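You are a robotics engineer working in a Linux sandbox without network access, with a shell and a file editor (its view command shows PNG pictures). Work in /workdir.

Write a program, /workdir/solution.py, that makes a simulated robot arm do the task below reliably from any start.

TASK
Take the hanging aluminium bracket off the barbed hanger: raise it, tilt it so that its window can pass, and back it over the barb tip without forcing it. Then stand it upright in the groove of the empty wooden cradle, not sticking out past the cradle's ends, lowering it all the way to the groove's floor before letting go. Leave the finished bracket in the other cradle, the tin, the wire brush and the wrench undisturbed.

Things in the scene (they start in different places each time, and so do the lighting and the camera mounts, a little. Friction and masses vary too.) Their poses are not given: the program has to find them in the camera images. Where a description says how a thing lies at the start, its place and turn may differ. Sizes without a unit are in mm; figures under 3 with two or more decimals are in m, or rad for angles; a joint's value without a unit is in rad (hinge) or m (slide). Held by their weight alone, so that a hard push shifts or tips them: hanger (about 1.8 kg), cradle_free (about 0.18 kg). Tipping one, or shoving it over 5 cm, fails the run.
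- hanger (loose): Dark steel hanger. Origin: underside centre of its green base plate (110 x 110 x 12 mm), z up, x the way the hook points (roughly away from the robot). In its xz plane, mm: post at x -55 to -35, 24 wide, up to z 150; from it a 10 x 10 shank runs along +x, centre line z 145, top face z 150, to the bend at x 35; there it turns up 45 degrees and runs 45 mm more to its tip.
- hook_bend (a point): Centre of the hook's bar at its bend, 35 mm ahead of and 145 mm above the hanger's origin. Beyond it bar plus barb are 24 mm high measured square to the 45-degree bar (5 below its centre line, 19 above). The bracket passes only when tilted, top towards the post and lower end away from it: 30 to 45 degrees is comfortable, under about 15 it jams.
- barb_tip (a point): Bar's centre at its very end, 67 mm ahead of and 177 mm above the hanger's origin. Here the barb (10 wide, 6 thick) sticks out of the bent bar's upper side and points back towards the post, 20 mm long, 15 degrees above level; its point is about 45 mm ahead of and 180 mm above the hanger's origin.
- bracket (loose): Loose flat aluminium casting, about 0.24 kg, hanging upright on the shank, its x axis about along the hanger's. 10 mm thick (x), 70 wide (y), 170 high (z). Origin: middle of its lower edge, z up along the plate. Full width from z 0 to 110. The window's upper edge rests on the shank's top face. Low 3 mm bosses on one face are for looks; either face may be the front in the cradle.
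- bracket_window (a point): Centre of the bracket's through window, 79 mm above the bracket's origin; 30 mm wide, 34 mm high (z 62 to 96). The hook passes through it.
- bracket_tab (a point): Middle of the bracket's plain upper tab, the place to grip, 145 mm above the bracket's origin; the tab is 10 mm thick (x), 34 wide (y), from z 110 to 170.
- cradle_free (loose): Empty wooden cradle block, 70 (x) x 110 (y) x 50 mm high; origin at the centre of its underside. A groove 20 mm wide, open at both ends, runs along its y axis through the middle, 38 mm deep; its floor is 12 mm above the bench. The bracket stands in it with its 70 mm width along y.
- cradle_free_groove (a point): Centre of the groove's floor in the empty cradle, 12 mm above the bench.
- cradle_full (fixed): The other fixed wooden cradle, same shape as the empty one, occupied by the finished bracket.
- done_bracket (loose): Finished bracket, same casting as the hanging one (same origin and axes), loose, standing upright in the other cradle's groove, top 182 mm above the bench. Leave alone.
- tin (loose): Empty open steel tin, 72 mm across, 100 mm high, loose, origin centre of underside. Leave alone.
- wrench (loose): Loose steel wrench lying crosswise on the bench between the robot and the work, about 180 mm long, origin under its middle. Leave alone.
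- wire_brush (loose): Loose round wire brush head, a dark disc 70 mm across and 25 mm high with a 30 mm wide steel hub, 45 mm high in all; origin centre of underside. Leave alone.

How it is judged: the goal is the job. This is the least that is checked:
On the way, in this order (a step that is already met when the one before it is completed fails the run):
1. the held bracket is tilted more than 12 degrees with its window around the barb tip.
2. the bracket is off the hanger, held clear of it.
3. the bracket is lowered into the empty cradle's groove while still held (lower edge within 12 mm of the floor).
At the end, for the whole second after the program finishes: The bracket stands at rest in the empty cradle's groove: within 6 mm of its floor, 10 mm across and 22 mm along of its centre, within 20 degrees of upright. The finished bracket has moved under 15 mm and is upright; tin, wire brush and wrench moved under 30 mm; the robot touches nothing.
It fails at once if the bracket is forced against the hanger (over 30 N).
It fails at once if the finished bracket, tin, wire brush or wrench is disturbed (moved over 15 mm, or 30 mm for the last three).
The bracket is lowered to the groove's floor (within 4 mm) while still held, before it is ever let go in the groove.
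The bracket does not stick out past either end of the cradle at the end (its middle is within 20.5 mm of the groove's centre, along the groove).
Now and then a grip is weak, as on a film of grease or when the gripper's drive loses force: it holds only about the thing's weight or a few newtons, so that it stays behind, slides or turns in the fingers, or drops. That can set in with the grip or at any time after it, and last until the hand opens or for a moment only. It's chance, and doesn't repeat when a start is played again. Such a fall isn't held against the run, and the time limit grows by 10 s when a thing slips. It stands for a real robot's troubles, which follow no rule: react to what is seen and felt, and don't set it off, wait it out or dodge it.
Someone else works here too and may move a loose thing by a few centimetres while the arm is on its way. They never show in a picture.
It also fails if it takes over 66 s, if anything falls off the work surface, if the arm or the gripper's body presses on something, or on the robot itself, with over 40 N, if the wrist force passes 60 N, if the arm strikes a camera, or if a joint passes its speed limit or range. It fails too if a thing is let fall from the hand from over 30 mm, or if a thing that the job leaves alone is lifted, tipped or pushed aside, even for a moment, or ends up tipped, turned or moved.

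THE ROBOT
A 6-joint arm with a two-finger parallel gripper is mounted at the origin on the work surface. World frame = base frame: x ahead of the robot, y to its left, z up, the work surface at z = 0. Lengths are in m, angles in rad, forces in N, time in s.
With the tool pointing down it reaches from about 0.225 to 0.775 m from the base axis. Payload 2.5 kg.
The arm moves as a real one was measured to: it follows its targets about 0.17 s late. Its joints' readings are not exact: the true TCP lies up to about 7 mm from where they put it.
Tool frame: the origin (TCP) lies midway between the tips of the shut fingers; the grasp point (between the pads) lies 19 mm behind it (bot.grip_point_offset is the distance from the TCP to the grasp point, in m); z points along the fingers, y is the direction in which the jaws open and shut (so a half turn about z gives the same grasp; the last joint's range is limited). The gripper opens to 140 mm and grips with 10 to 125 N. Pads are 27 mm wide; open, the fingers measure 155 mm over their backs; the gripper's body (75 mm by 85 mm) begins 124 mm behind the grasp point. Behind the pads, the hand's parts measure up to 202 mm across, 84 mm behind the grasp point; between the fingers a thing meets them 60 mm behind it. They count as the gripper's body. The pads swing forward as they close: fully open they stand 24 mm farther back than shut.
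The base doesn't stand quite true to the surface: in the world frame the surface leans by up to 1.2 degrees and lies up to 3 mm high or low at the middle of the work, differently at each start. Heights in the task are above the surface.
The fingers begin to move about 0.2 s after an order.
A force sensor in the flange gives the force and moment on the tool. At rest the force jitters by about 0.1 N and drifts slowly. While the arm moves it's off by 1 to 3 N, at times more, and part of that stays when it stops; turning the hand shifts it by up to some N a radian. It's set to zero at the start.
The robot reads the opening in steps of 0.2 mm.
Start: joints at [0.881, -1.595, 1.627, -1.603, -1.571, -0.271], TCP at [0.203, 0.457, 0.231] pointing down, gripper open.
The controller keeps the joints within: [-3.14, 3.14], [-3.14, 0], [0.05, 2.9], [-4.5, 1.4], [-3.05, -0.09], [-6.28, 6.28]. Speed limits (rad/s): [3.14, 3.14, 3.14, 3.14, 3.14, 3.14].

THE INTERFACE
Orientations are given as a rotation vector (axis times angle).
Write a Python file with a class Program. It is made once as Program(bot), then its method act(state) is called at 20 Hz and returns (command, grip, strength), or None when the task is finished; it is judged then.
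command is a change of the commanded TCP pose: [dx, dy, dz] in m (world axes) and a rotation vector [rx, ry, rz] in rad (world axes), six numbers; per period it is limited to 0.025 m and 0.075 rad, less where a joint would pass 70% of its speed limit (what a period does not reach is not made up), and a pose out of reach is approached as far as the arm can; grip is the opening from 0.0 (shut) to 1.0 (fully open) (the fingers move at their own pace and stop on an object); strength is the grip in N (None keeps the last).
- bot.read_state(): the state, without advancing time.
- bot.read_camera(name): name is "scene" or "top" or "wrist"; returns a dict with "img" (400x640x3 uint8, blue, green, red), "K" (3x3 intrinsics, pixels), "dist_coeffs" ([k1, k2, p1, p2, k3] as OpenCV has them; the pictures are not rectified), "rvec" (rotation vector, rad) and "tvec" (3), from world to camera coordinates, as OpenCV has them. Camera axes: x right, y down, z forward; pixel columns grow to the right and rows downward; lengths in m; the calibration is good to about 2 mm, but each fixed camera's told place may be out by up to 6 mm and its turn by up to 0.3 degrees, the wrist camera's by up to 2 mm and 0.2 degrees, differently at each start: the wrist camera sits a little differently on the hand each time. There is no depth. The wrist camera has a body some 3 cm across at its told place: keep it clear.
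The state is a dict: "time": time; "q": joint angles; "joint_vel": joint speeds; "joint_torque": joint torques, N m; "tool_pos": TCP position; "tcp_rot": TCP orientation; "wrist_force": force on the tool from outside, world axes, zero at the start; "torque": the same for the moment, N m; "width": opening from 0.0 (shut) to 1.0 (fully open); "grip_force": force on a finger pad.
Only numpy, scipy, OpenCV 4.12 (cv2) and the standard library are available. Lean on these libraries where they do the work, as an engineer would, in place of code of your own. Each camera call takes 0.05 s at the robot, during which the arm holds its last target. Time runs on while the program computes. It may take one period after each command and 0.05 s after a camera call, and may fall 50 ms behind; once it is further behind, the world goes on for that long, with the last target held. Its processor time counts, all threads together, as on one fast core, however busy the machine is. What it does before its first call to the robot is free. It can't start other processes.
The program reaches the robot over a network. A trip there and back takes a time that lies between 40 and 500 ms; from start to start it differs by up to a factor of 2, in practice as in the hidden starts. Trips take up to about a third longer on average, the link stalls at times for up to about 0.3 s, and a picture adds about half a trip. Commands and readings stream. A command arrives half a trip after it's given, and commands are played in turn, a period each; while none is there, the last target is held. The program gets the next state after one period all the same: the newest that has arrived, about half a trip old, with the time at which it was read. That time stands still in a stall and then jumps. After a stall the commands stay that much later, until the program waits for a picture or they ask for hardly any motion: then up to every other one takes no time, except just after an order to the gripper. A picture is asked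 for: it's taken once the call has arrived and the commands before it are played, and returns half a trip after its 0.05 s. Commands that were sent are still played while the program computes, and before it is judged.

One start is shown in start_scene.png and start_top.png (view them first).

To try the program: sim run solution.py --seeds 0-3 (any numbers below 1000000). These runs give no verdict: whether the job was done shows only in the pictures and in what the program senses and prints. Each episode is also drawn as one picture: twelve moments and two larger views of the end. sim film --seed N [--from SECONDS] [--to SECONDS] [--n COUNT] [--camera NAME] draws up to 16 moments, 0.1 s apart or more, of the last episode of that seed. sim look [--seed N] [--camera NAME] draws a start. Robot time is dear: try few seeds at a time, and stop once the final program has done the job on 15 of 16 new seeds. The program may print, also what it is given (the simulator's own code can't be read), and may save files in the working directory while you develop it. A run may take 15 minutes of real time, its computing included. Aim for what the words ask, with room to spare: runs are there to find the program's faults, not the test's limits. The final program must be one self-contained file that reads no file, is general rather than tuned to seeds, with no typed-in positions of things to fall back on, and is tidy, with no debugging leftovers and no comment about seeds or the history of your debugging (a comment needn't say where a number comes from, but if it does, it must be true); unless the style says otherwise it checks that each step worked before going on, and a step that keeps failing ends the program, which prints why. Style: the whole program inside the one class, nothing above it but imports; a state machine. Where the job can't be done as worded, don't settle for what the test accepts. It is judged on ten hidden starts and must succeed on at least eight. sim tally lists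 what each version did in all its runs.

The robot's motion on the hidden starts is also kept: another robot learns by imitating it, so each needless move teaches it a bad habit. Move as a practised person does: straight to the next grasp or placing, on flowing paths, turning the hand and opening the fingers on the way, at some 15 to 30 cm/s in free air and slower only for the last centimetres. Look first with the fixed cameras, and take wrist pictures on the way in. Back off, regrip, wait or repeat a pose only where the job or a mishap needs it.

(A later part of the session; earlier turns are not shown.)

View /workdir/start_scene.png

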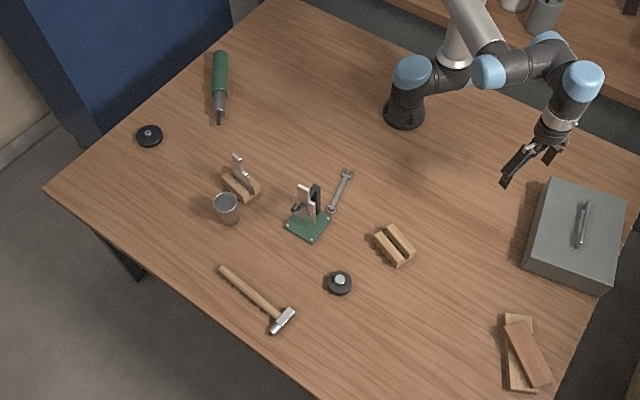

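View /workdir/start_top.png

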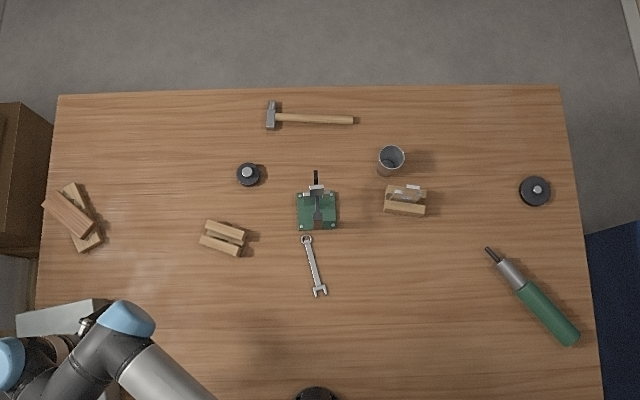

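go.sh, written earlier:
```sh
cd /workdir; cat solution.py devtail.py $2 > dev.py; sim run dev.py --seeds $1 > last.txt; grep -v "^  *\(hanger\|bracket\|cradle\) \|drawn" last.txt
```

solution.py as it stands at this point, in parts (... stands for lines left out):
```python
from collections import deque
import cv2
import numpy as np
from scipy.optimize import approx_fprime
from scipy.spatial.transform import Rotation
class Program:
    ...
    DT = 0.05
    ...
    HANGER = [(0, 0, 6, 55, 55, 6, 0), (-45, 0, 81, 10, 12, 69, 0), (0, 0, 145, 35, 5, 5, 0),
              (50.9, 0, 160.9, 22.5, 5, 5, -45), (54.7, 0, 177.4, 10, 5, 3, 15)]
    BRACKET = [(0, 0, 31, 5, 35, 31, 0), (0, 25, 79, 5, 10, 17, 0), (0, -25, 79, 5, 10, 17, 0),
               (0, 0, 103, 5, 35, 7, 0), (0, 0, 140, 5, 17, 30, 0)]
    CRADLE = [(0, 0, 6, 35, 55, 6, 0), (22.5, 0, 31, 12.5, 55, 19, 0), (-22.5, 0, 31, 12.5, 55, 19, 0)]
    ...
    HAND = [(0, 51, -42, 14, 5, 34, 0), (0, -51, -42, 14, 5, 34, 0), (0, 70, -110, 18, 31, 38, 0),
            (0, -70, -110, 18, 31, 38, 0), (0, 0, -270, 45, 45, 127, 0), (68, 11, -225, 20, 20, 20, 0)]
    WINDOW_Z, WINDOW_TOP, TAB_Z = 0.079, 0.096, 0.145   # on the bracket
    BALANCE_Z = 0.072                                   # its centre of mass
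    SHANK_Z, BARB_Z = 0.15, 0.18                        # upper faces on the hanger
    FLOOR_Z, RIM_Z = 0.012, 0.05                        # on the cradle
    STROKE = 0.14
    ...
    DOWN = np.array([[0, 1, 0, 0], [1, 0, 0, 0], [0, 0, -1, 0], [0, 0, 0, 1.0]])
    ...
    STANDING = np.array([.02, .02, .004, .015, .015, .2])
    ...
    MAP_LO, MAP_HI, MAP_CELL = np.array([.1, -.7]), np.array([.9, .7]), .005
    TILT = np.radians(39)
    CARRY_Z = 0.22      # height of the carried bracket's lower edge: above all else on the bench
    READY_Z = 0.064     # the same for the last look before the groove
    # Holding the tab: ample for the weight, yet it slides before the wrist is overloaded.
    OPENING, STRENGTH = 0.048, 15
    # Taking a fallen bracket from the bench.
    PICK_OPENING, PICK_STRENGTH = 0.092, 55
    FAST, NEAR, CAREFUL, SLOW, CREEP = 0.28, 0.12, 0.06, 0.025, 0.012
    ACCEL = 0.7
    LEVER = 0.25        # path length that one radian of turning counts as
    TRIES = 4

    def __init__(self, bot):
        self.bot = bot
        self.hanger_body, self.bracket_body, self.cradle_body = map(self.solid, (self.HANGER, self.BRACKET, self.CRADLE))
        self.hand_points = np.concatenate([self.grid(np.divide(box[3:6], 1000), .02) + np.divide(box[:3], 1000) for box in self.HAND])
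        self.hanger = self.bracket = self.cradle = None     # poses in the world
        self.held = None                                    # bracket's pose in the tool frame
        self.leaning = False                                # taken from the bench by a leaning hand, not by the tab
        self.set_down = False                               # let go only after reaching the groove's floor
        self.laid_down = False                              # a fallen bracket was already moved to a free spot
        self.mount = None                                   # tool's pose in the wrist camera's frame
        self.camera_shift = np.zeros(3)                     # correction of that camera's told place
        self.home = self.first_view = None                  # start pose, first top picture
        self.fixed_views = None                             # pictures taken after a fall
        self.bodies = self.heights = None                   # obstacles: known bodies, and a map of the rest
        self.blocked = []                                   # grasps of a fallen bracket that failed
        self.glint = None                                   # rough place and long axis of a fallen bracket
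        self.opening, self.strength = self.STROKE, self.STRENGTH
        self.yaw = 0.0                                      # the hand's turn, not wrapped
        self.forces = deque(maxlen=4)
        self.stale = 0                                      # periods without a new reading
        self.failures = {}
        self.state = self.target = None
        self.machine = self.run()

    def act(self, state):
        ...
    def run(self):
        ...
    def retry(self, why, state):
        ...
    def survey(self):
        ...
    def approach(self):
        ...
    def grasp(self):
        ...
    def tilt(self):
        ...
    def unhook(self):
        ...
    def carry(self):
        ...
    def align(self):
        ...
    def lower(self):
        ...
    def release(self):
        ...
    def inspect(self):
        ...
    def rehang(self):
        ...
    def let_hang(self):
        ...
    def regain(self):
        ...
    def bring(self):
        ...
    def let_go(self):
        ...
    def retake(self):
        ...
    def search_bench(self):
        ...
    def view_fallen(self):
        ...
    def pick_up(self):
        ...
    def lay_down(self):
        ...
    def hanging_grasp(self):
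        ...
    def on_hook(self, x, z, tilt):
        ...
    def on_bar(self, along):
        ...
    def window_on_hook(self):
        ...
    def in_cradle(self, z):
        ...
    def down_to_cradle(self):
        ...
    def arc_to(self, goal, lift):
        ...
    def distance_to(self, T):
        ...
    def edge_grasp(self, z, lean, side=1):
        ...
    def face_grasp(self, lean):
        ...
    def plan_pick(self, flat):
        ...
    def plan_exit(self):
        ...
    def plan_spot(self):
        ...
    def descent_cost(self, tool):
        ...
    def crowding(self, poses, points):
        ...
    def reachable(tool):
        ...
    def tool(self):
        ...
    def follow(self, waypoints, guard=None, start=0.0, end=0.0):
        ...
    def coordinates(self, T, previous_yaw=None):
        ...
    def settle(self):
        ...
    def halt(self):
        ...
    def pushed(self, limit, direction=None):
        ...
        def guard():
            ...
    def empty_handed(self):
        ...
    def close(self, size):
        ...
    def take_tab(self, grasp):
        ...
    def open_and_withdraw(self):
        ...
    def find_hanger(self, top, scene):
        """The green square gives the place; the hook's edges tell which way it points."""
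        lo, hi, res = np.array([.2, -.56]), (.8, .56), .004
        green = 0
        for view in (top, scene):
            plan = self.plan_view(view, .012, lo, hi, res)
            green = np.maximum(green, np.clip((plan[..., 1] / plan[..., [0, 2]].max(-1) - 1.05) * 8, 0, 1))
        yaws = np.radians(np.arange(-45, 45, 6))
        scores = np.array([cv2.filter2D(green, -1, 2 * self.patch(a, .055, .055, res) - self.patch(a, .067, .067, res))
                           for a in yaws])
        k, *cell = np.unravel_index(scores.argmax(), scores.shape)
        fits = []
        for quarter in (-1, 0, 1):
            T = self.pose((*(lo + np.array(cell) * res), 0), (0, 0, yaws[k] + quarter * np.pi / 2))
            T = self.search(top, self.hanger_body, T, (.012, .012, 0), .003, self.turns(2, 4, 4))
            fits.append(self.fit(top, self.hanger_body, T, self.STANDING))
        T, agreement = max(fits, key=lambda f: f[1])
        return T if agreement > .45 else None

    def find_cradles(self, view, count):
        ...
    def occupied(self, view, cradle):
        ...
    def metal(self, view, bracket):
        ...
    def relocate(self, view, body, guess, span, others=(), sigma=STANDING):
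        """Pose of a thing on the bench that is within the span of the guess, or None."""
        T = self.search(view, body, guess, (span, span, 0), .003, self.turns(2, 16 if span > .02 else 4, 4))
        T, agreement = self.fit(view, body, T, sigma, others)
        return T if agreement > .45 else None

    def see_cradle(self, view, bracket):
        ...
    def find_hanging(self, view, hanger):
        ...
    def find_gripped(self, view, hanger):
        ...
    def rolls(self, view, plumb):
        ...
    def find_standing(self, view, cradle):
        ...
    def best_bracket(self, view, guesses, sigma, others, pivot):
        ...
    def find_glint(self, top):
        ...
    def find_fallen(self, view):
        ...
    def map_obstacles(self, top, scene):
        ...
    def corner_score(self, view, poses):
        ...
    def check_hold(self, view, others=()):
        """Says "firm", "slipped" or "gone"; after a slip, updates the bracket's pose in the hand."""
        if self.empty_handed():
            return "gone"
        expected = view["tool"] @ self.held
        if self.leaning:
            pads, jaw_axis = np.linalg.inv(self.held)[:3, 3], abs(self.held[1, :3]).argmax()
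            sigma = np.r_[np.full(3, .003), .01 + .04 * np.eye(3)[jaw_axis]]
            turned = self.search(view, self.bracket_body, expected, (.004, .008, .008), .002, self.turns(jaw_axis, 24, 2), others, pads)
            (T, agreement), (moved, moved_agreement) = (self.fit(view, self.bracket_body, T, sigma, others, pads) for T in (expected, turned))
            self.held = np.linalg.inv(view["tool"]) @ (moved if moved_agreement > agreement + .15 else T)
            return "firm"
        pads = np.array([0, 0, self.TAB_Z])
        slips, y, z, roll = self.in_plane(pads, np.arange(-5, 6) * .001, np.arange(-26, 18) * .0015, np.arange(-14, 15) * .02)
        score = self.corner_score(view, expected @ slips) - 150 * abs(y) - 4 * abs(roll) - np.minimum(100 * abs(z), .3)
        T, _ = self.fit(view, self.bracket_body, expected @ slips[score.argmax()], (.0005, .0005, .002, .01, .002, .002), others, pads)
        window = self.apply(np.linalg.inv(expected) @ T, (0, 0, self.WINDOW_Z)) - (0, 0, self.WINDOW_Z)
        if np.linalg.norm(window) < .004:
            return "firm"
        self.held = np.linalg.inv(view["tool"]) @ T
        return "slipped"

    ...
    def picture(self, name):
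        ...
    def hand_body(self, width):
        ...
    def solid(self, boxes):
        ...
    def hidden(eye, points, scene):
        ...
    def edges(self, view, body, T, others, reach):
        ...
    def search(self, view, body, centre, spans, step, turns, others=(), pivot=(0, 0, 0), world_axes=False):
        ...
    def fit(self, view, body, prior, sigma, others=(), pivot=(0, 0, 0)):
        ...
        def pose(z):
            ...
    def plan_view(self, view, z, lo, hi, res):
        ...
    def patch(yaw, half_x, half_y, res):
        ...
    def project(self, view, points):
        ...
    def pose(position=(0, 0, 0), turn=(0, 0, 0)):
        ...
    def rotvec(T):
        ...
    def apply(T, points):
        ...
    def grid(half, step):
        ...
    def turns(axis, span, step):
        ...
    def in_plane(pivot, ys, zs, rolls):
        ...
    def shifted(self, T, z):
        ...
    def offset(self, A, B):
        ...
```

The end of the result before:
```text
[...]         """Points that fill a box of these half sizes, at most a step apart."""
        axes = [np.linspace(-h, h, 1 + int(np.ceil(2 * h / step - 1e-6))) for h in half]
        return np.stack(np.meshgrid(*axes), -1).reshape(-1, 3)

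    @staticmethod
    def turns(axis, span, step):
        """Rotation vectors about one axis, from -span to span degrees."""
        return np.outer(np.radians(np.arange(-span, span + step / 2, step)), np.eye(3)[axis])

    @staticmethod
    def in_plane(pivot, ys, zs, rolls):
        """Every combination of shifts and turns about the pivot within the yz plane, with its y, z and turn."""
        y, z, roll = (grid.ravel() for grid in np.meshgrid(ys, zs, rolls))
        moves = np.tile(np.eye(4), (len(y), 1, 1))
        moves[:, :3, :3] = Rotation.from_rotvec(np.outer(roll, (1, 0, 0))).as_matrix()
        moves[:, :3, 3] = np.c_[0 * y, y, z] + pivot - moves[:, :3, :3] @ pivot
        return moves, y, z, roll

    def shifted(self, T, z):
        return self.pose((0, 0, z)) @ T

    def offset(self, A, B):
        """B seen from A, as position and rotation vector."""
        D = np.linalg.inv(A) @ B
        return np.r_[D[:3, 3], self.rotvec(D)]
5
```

```bash
cd /workdir; python3 - <<'E'
s=open('/workdir/solution.py').read()
def rep(a,b):
    global s
    assert s.count(a)==1,(a,s.count(a));s=s.replace(a,b)
rep('''        self.hand_points = np.concatenate([self.grid(np.divide(box[3:6], 1000), .02) + np.divide(box[:3], 1000) for box in self.HAND])
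''','''        self.hand_points = np.concatenate([self.grid(box[3:6], .02) + box[:3] for box in np.divide(self.HAND, 1000)])
''')
rep('''            turned = self.search(view, self.bracket_body, expected, (.004, .008, .008), .002, self.turns(jaw_axis, 24, 2), others, pads)
            (T, agreement), (moved, moved_agreement) = (self.fit(view, self.bracket_body, T, sigma, others, pads) for T in (expected, turned))
''','''            T, agreement = self.fit(view, self.bracket_body, expected, sigma, others, pads)
            turns = self.turns(jaw_axis, 24, 2)
            moved = self.search(view, self.bracket_body, expected, (.004, .008, .008), .002, turns, others, pads)
            moved, moved_agreement = self.fit(view, self.bracket_body, moved, sigma, others, pads)
''')
rep('''        """Says "firm", "slipped" or "gone"; after a slip, updates the bracket's pose in the hand."""''','''        """Says "firm", "slipped" or "gone". Updates the bracket's pose in the hand after a slip or a pick from the bench."""''')
rep("return T if agreement > .45 else None\n\n    def find_cradles","return T if agreement > .4 else None\n\n    def find_cradles")
rep("    FAST, NEAR,","    # Speeds from free flight down to feeling for contact, and the acceleration along a path.\n    FAST, NEAR,")
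rep('''        T, _ = self.fit(view, self.bracket_body, expected @ slips[score.argmax()], (.0005, .0005, .002, .01, .002, .002), others, pads)
''','''        T = expected @ slips[score.argmax()]
        T, _ = self.fit(view, self.bracket_body, T, (.0005, .0005, .002, .01, .002, .002), others, pads)
''')
open('/workdir/solution.py','w').write(s)
E
cat > drop4.py <<'E'
Dev=Program
class Program(Dev):
    t0=None
    def act(s,st):
        r=super().act(st)
        if r is None:return r
        if s.name=='unhook' and s.t0 is None:s.t0=st['time']+np.random.default_rng().uniform(.3,.9);print('drop at',s.t0)
        if s.t0 and s.t0<st['time']<s.t0+.5:return r[0],.014/.14,r[2]
        return r
E
F='survey\|data/r\|printed\|^     '; bash go.sh 27-29 drop4.py | grep -v "$F"; cp last.txt drop4.txt; bash go.sh 30-32 drop.py | grep -v "$F"; sed -n 266,400p solution.py
```

```text
seed 27: ran (14.99 s, 0.49 s of it while the program computed)
  peaks (forces smoothed over 0.04 s; joint_speed as a share of its limit): {'wrist_N': 59.86, 'joint_speed': 0.47}; upsets: ['cradle_free was moved 32 mm at 9.0 s']
    [0.0] approach
    [2.4] grasp
    [3.9] tilt
    [5.3] unhook
    drop at 5.989335723026548
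    [6.5] carry
    [9.2] align
    [9.2] lower
    10.1 s: the bracket did not reach the middle of the groove's floor
    [10.1] align
    [10.1] lower
    [12.2] release
    [13.3] inspect
    END done
seed 28: stopped at 29.66 s: the force at the wrist passed 60 N (29.66 s, 2.66 s of it while the program computed)
  peaks (forces smoothed over 0.04 s; joint_speed as a share of its limit): {'wrist_N': 64.28, 'joint_speed': 0.53}
    [0.0] approach
    [2.6] grasp
    [4.0] tilt
    [5.5] unhook
    drop at 5.8483005486218325
    6.4 s: the bracket caught on the barb or slipped
    [6.4] rehang
    [7.5] let_hang
    [8.5] approach
    [9.6] grasp
    11.1 s: the fingers did not get the tab
    [11.1] let_hang
    [11.8] approach
    12.3 s: no bracket seen on the hanger
    [12.3] search_bench
    [15.3] view_fallen
    [18.2] retake
    21.0 s: the fingers did not get the tab
    [21.0] search_bench
    [23.8] view_fallen
    [26.6] retake
seed 29: ran (24.52 s, 0.6 s of it while the program computed)
  peaks (forces smoothed over 0.04 s; joint_speed as a share of its limit): {'wrist_N': 24.48, 'joint_speed': 0.53}
    [0.0] approach
    [3.6] grasp
    [5.0] tilt
    [6.4] unhook
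    drop at 6.885975578617851
    7.4 s: the bracket caught on the barb or slipped
    [7.4] rehang
    [8.4] let_hang
    [9.4] approach
    [10.4] grasp
    12.1 s: the fingers did not get the tab
    [12.1] let_hang
    [13.0] approach
    [13.2] grasp
    [14.7] tilt
    [16.2] unhook
    [17.3] carry
    [19.6] align
    [19.6] lower
    [21.7] release
    [22.9] inspect
    END done
3 run
seed 30: ran (39.98 s, 2.34 s of it while the program computed)
  peaks (forces smoothed over 0.04 s; joint_speed as a share of its limit): {'wrist_N': 20.76, 'joint_speed': 0.42}
    [0.0] approach
    [3.6] grasp
    [5.1] tilt
    6.5 s: the bracket slipped on the hook
    [6.5] rehang
    [7.8] let_hang
    [8.8] approach
    [8.9] grasp
    [10.4] tilt
    [11.8] unhook
    [12.9] carry
    drop at 14.061140593471377
    14.9 s: the carried bracket slipped or met something
    [14.9] regain
    [14.9] let_go
    [14.9] search_bench
    [17.9] view_fallen
    [20.7] pick_up
    [30.9] bring
    [34.0] align
    [34.0] lower
    [37.2] release
    [38.4] inspect
    END done
seed 31: stopped at 37.82 s: the force at the wrist passed 60 N (37.82 s, 2.22 s of it while the program computed)
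  peaks (forces smoothed over 0.04 s; joint_speed as a share of its limit): {'wrist_N': 61.69, 'joint_speed': 0.46}; upsets: ['cradle_free was moved 18 mm at 23.7 s']
    [0.0] approach
    [4.3] grasp
    [5.7] tilt
    [7.1] unhook
    [8.2] carry
    drop at 8.98260071691903
    10.2 s: the carried bracket slipped or met something
    [10.2] regain
    [10.2] let_go
    [10.2] search_bench
    [14.6] view_fallen
    [18.6] pick_up
    [28.9] lay_down
seed 32: ran (37.5 s, 2.03 s of it while the program computed)
  peaks (forces smoothed over 0.04 s; joint_speed as a share of its limit): {'wrist_N': 21.32, 'joint_speed': 0.54}
    [0.0] approach
    [2.5] grasp
    [4.0] tilt
    [5.5] unhook
    [6.6] carry
    drop at 8.092572609400733
    9.4 s: the carried bracket slipped or met something
    [9.4] regain
    [9.4] let_go
    [9.4] search_bench
    [12.8] view_fallen
    [17.3] pick_up
    [28.1] bring
    [31.6] align
    [31.6] lower
    [34.7] release
    [35.9] inspect
    END done
3 run
        """Carry the held bracket from wherever it is to above the groove."""
        if self.distance_to(self.in_cradle(0)) > .05:
            up = self.shifted(self.target, max(self.CARRY_Z + .075 - (self.target @ self.held @ (0, 0, .075, 1))[2], 0))
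            path = [(up, self.FAST, .03), *self.down_to_cradle()]
        else:
            path = [(self.shifted(self.target, .02), self.NEAR, .01), (self.in_cradle(self.READY_Z + .02), self.NEAR, 0)]
        if not (yield from self.follow(path, self.pushed(15))):
            return self.retry("the carried bracket slipped or met something", "regain")
        yield from self.settle()
        return "align"

    def let_go(self):
        """The bracket has fallen. Above the cradle it may have fallen into the groove."""
        self.held, self.opening, self.laid_down = None, max(self.opening, self.OPENING), False
        if self.distance_to(self.cradle) > .06 or self.leaning:
            return "search_bench"
        yield from self.follow([(self.cradle @ self.pose((0, 0, .225)) @ self.DOWN, self.FAST, 0)])
        yield from self.settle()
        return "inspect"

    def retake(self):
        """Grip the tab of a bracket that stands in the groove or on the bench, and lift it."""
        self.opening, self.strength, self.leaning, self.set_down = self.OPENING, self.STRENGTH, False, False
        if self.bracket[:3, 0] @ self.cradle[:3, 0] < 0:
            self.bracket = self.bracket @ self.pose(turn=(0, 0, np.pi))
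        grasp = self.bracket @ self.pose((0, 0, self.TAB_Z - self.bot.grip_point_offset)) @ self.DOWN
        in_groove = np.linalg.norm((self.bracket - self.cradle)[:2, 3]) < .05
        yield from self.follow(self.arc_to(grasp @ self.pose((0, 0, -.07)), .05), end=self.SLOW)
        if not (yield from self.take_tab(grasp)):
            yield from self.open_and_withdraw()
            return self.retry("the fingers did not get the tab", "inspect" if in_groove else "search_bench")
        self.held = np.linalg.inv(grasp) @ self.bracket
        if not in_groove:
            return "bring"
        along = self.pose(self.cradle[:3, 1] * self.offset(self.cradle, self.bracket)[1])
        path = [(along @ self.in_cradle(self.FLOOR_Z + .008), self.NEAR, .005), (self.in_cradle(self.READY_Z), self.NEAR, 0)]
        yield from self.follow(path, self.pushed(15))
        return "align"

    def search_bench(self):
        """Clear the fixed cameras' view and look for the bracket."""
        up = self.shifted(self.target, max(.3 - self.target[2, 3], 0))
        yield from self.follow([(up, self.FAST, .04), *self.arc_to(self.home, .07)])
        yield from self.settle()
        self.fixed_views = top, _ = self.picture("top"), self.picture("scene")
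        cradle = self.relocate(top, self.cradle_body, self.cradle, .054)
        in_groove = cradle is not None and self.occupied(top, cradle)
        if in_groove and self.set_down:
            return "done"
        if in_groove and "no bracket seen in the groove" not in self.failures:
            yield from self.follow(self.arc_to(self.cradle @ self.pose((0, 0, .225)) @ self.DOWN, .06))
            return "inspect"
        if cradle is not None and np.linalg.norm((cradle - self.cradle)[:2, 3]) > .015:
            self.cradle = cradle
        self.glint, self.set_down = self.find_glint(top), False
        if self.glint is None:
            return self.retry("the bracket is neither on the bench nor in the groove", "approach")
        return "view_fallen"

    def view_fallen(self):
        """Measure the fallen bracket from above with the wrist camera."""
        self.opening, self.strength, self.leaning = self.PICK_OPENING, self.PICK_STRENGTH, True
        # The camera goes on the side away from the hanger, so that the hook hides little.
        away = self.glint[:3, 3] - self.hanger[:3, 3]
        hover = self.pose((*self.glint[:2, 3], .26), (0, 0, np.arctan2(-away[0], away[1]))) @ self.pose((0, -.06, 0)) @ self.DOWN
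        yield from self.follow(self.arc_to(hover, .04))
        yield from self.settle()
        bracket = self.find_fallen(self.picture("wrist"))
        if bracket is None:
            return self.retry("the fallen bracket was not seen from close by", "search_bench")
        self.bracket = bracket
        if bracket[2, 2] > .75:
            return "retake"
        if not self.laid_down:
            self.map_obstacles(*self.fixed_views)
        return "pick_up"

    def pick_up(self):
        """Take the fallen bracket with a leaning hand, so that the hand can stand it up."""
        flat = self.bracket[2, 0] > .5
        plan = self.plan_pick(flat)
        if plan is None:
            print("Giving up: the hand has no room to take the fallen bracket.")
            return "failed"
        grasp, cradle = plan
        above = self.shifted(grasp, .26 - grasp[2, 3])
        yield from self.follow([(above, self.FAST, .03), (self.shifted(grasp, .06), self.FAST, 0)], end=self.CAREFUL)
        # Beside a flat plate, feel for the bench; then leave the pads room to swing forward as they close.
        path = [(self.shifted(grasp, .006), .7 * self.CAREFUL, 0), (self.shifted(grasp, -.009 * flat), self.CREEP, 0)]
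        yield from self.follow(path, self.pushed(4, (0, 0, 1)), start=self.CAREFUL)
        if flat:
            yield from self.follow([(self.shifted(self.target, .001) @ self.pose((0, 0, -.0045)), self.CAREFUL, 0)])
        if self.target[2, 3] > grasp[2, 3] + .012 or not (yield from self.close(.07 if flat else .01)):
            self.opening = self.PICK_OPENING
            self.blocked.append(grasp)
            yield from self.settle()
            yield from self.follow([(above, self.FAST, 0)])
            return self.retry("the fingers did not get the fallen bracket", "view_fallen")
        self.held = np.linalg.inv(self.target) @ self.bracket
        lifted = yield from self.follow(self.plan_exit(), self.pushed(9))
        if self.empty_handed():
            return self.retry("the bracket left the fingers", "let_go")
        if not lifted:
            print("Giving up: the fallen bracket is caught on something.")
            return "failed"
        if cradle is None:
            return "lay_down"
        self.cradle = cradle
        return "bring"

    def lay_down(self):
        """Put the fallen bracket in a free spot where the leaning hand can take it."""
        spot = self.plan_spot()
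        place = spot @ np.linalg.inv(self.held)
        path = [(self.shifted(place, .25), self.FAST, .04), (self.shifted(place, .04), self.FAST, 0)]
        arrived = yield from self.follow(path, self.pushed(15), end=self.CAREFUL)
        if arrived:
            path = [(self.shifted(place, .016), self.CAREFUL, 0), (self.shifted(place, -.016), self.CREEP, 0)]
            yield from self.follow(path, self.pushed(4, (0, 0, 1)), start=self.CAREFUL)
        if self.empty_handed():
            return self.retry("the bracket left the fingers", "let_go")
        if not arrived:
            yield from self.follow([(self.shifted(self.target, .05), self.NEAR, 0)])
            return self.retry("the carried bracket met something", "lay_down")
        self.bracket, self.laid_down = self.shifted(spot, (self.target - place)[2, 3]), True
        self.glint = spot @ self.pose((0, 0, self.BALANCE_Z), (0, np.pi / 2, 0))
        yield from self.open_and_withdraw()
        yield from self.follow([(self.shifted(self.target, .22 - self.target[2, 3]), self.FAST, 0)])
        return "pick_up"

    # ---------------------------------------------------------------- tool poses for the job

    def hanging_grasp(self):
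        """Square to the hook, on the middle of the tab; higher if a finger would come near the barb."""
        x, y, z = self.apply(np.linalg.inv(self.hanger) @ self.bracket, (0, 0, self.TAB_Z))
```

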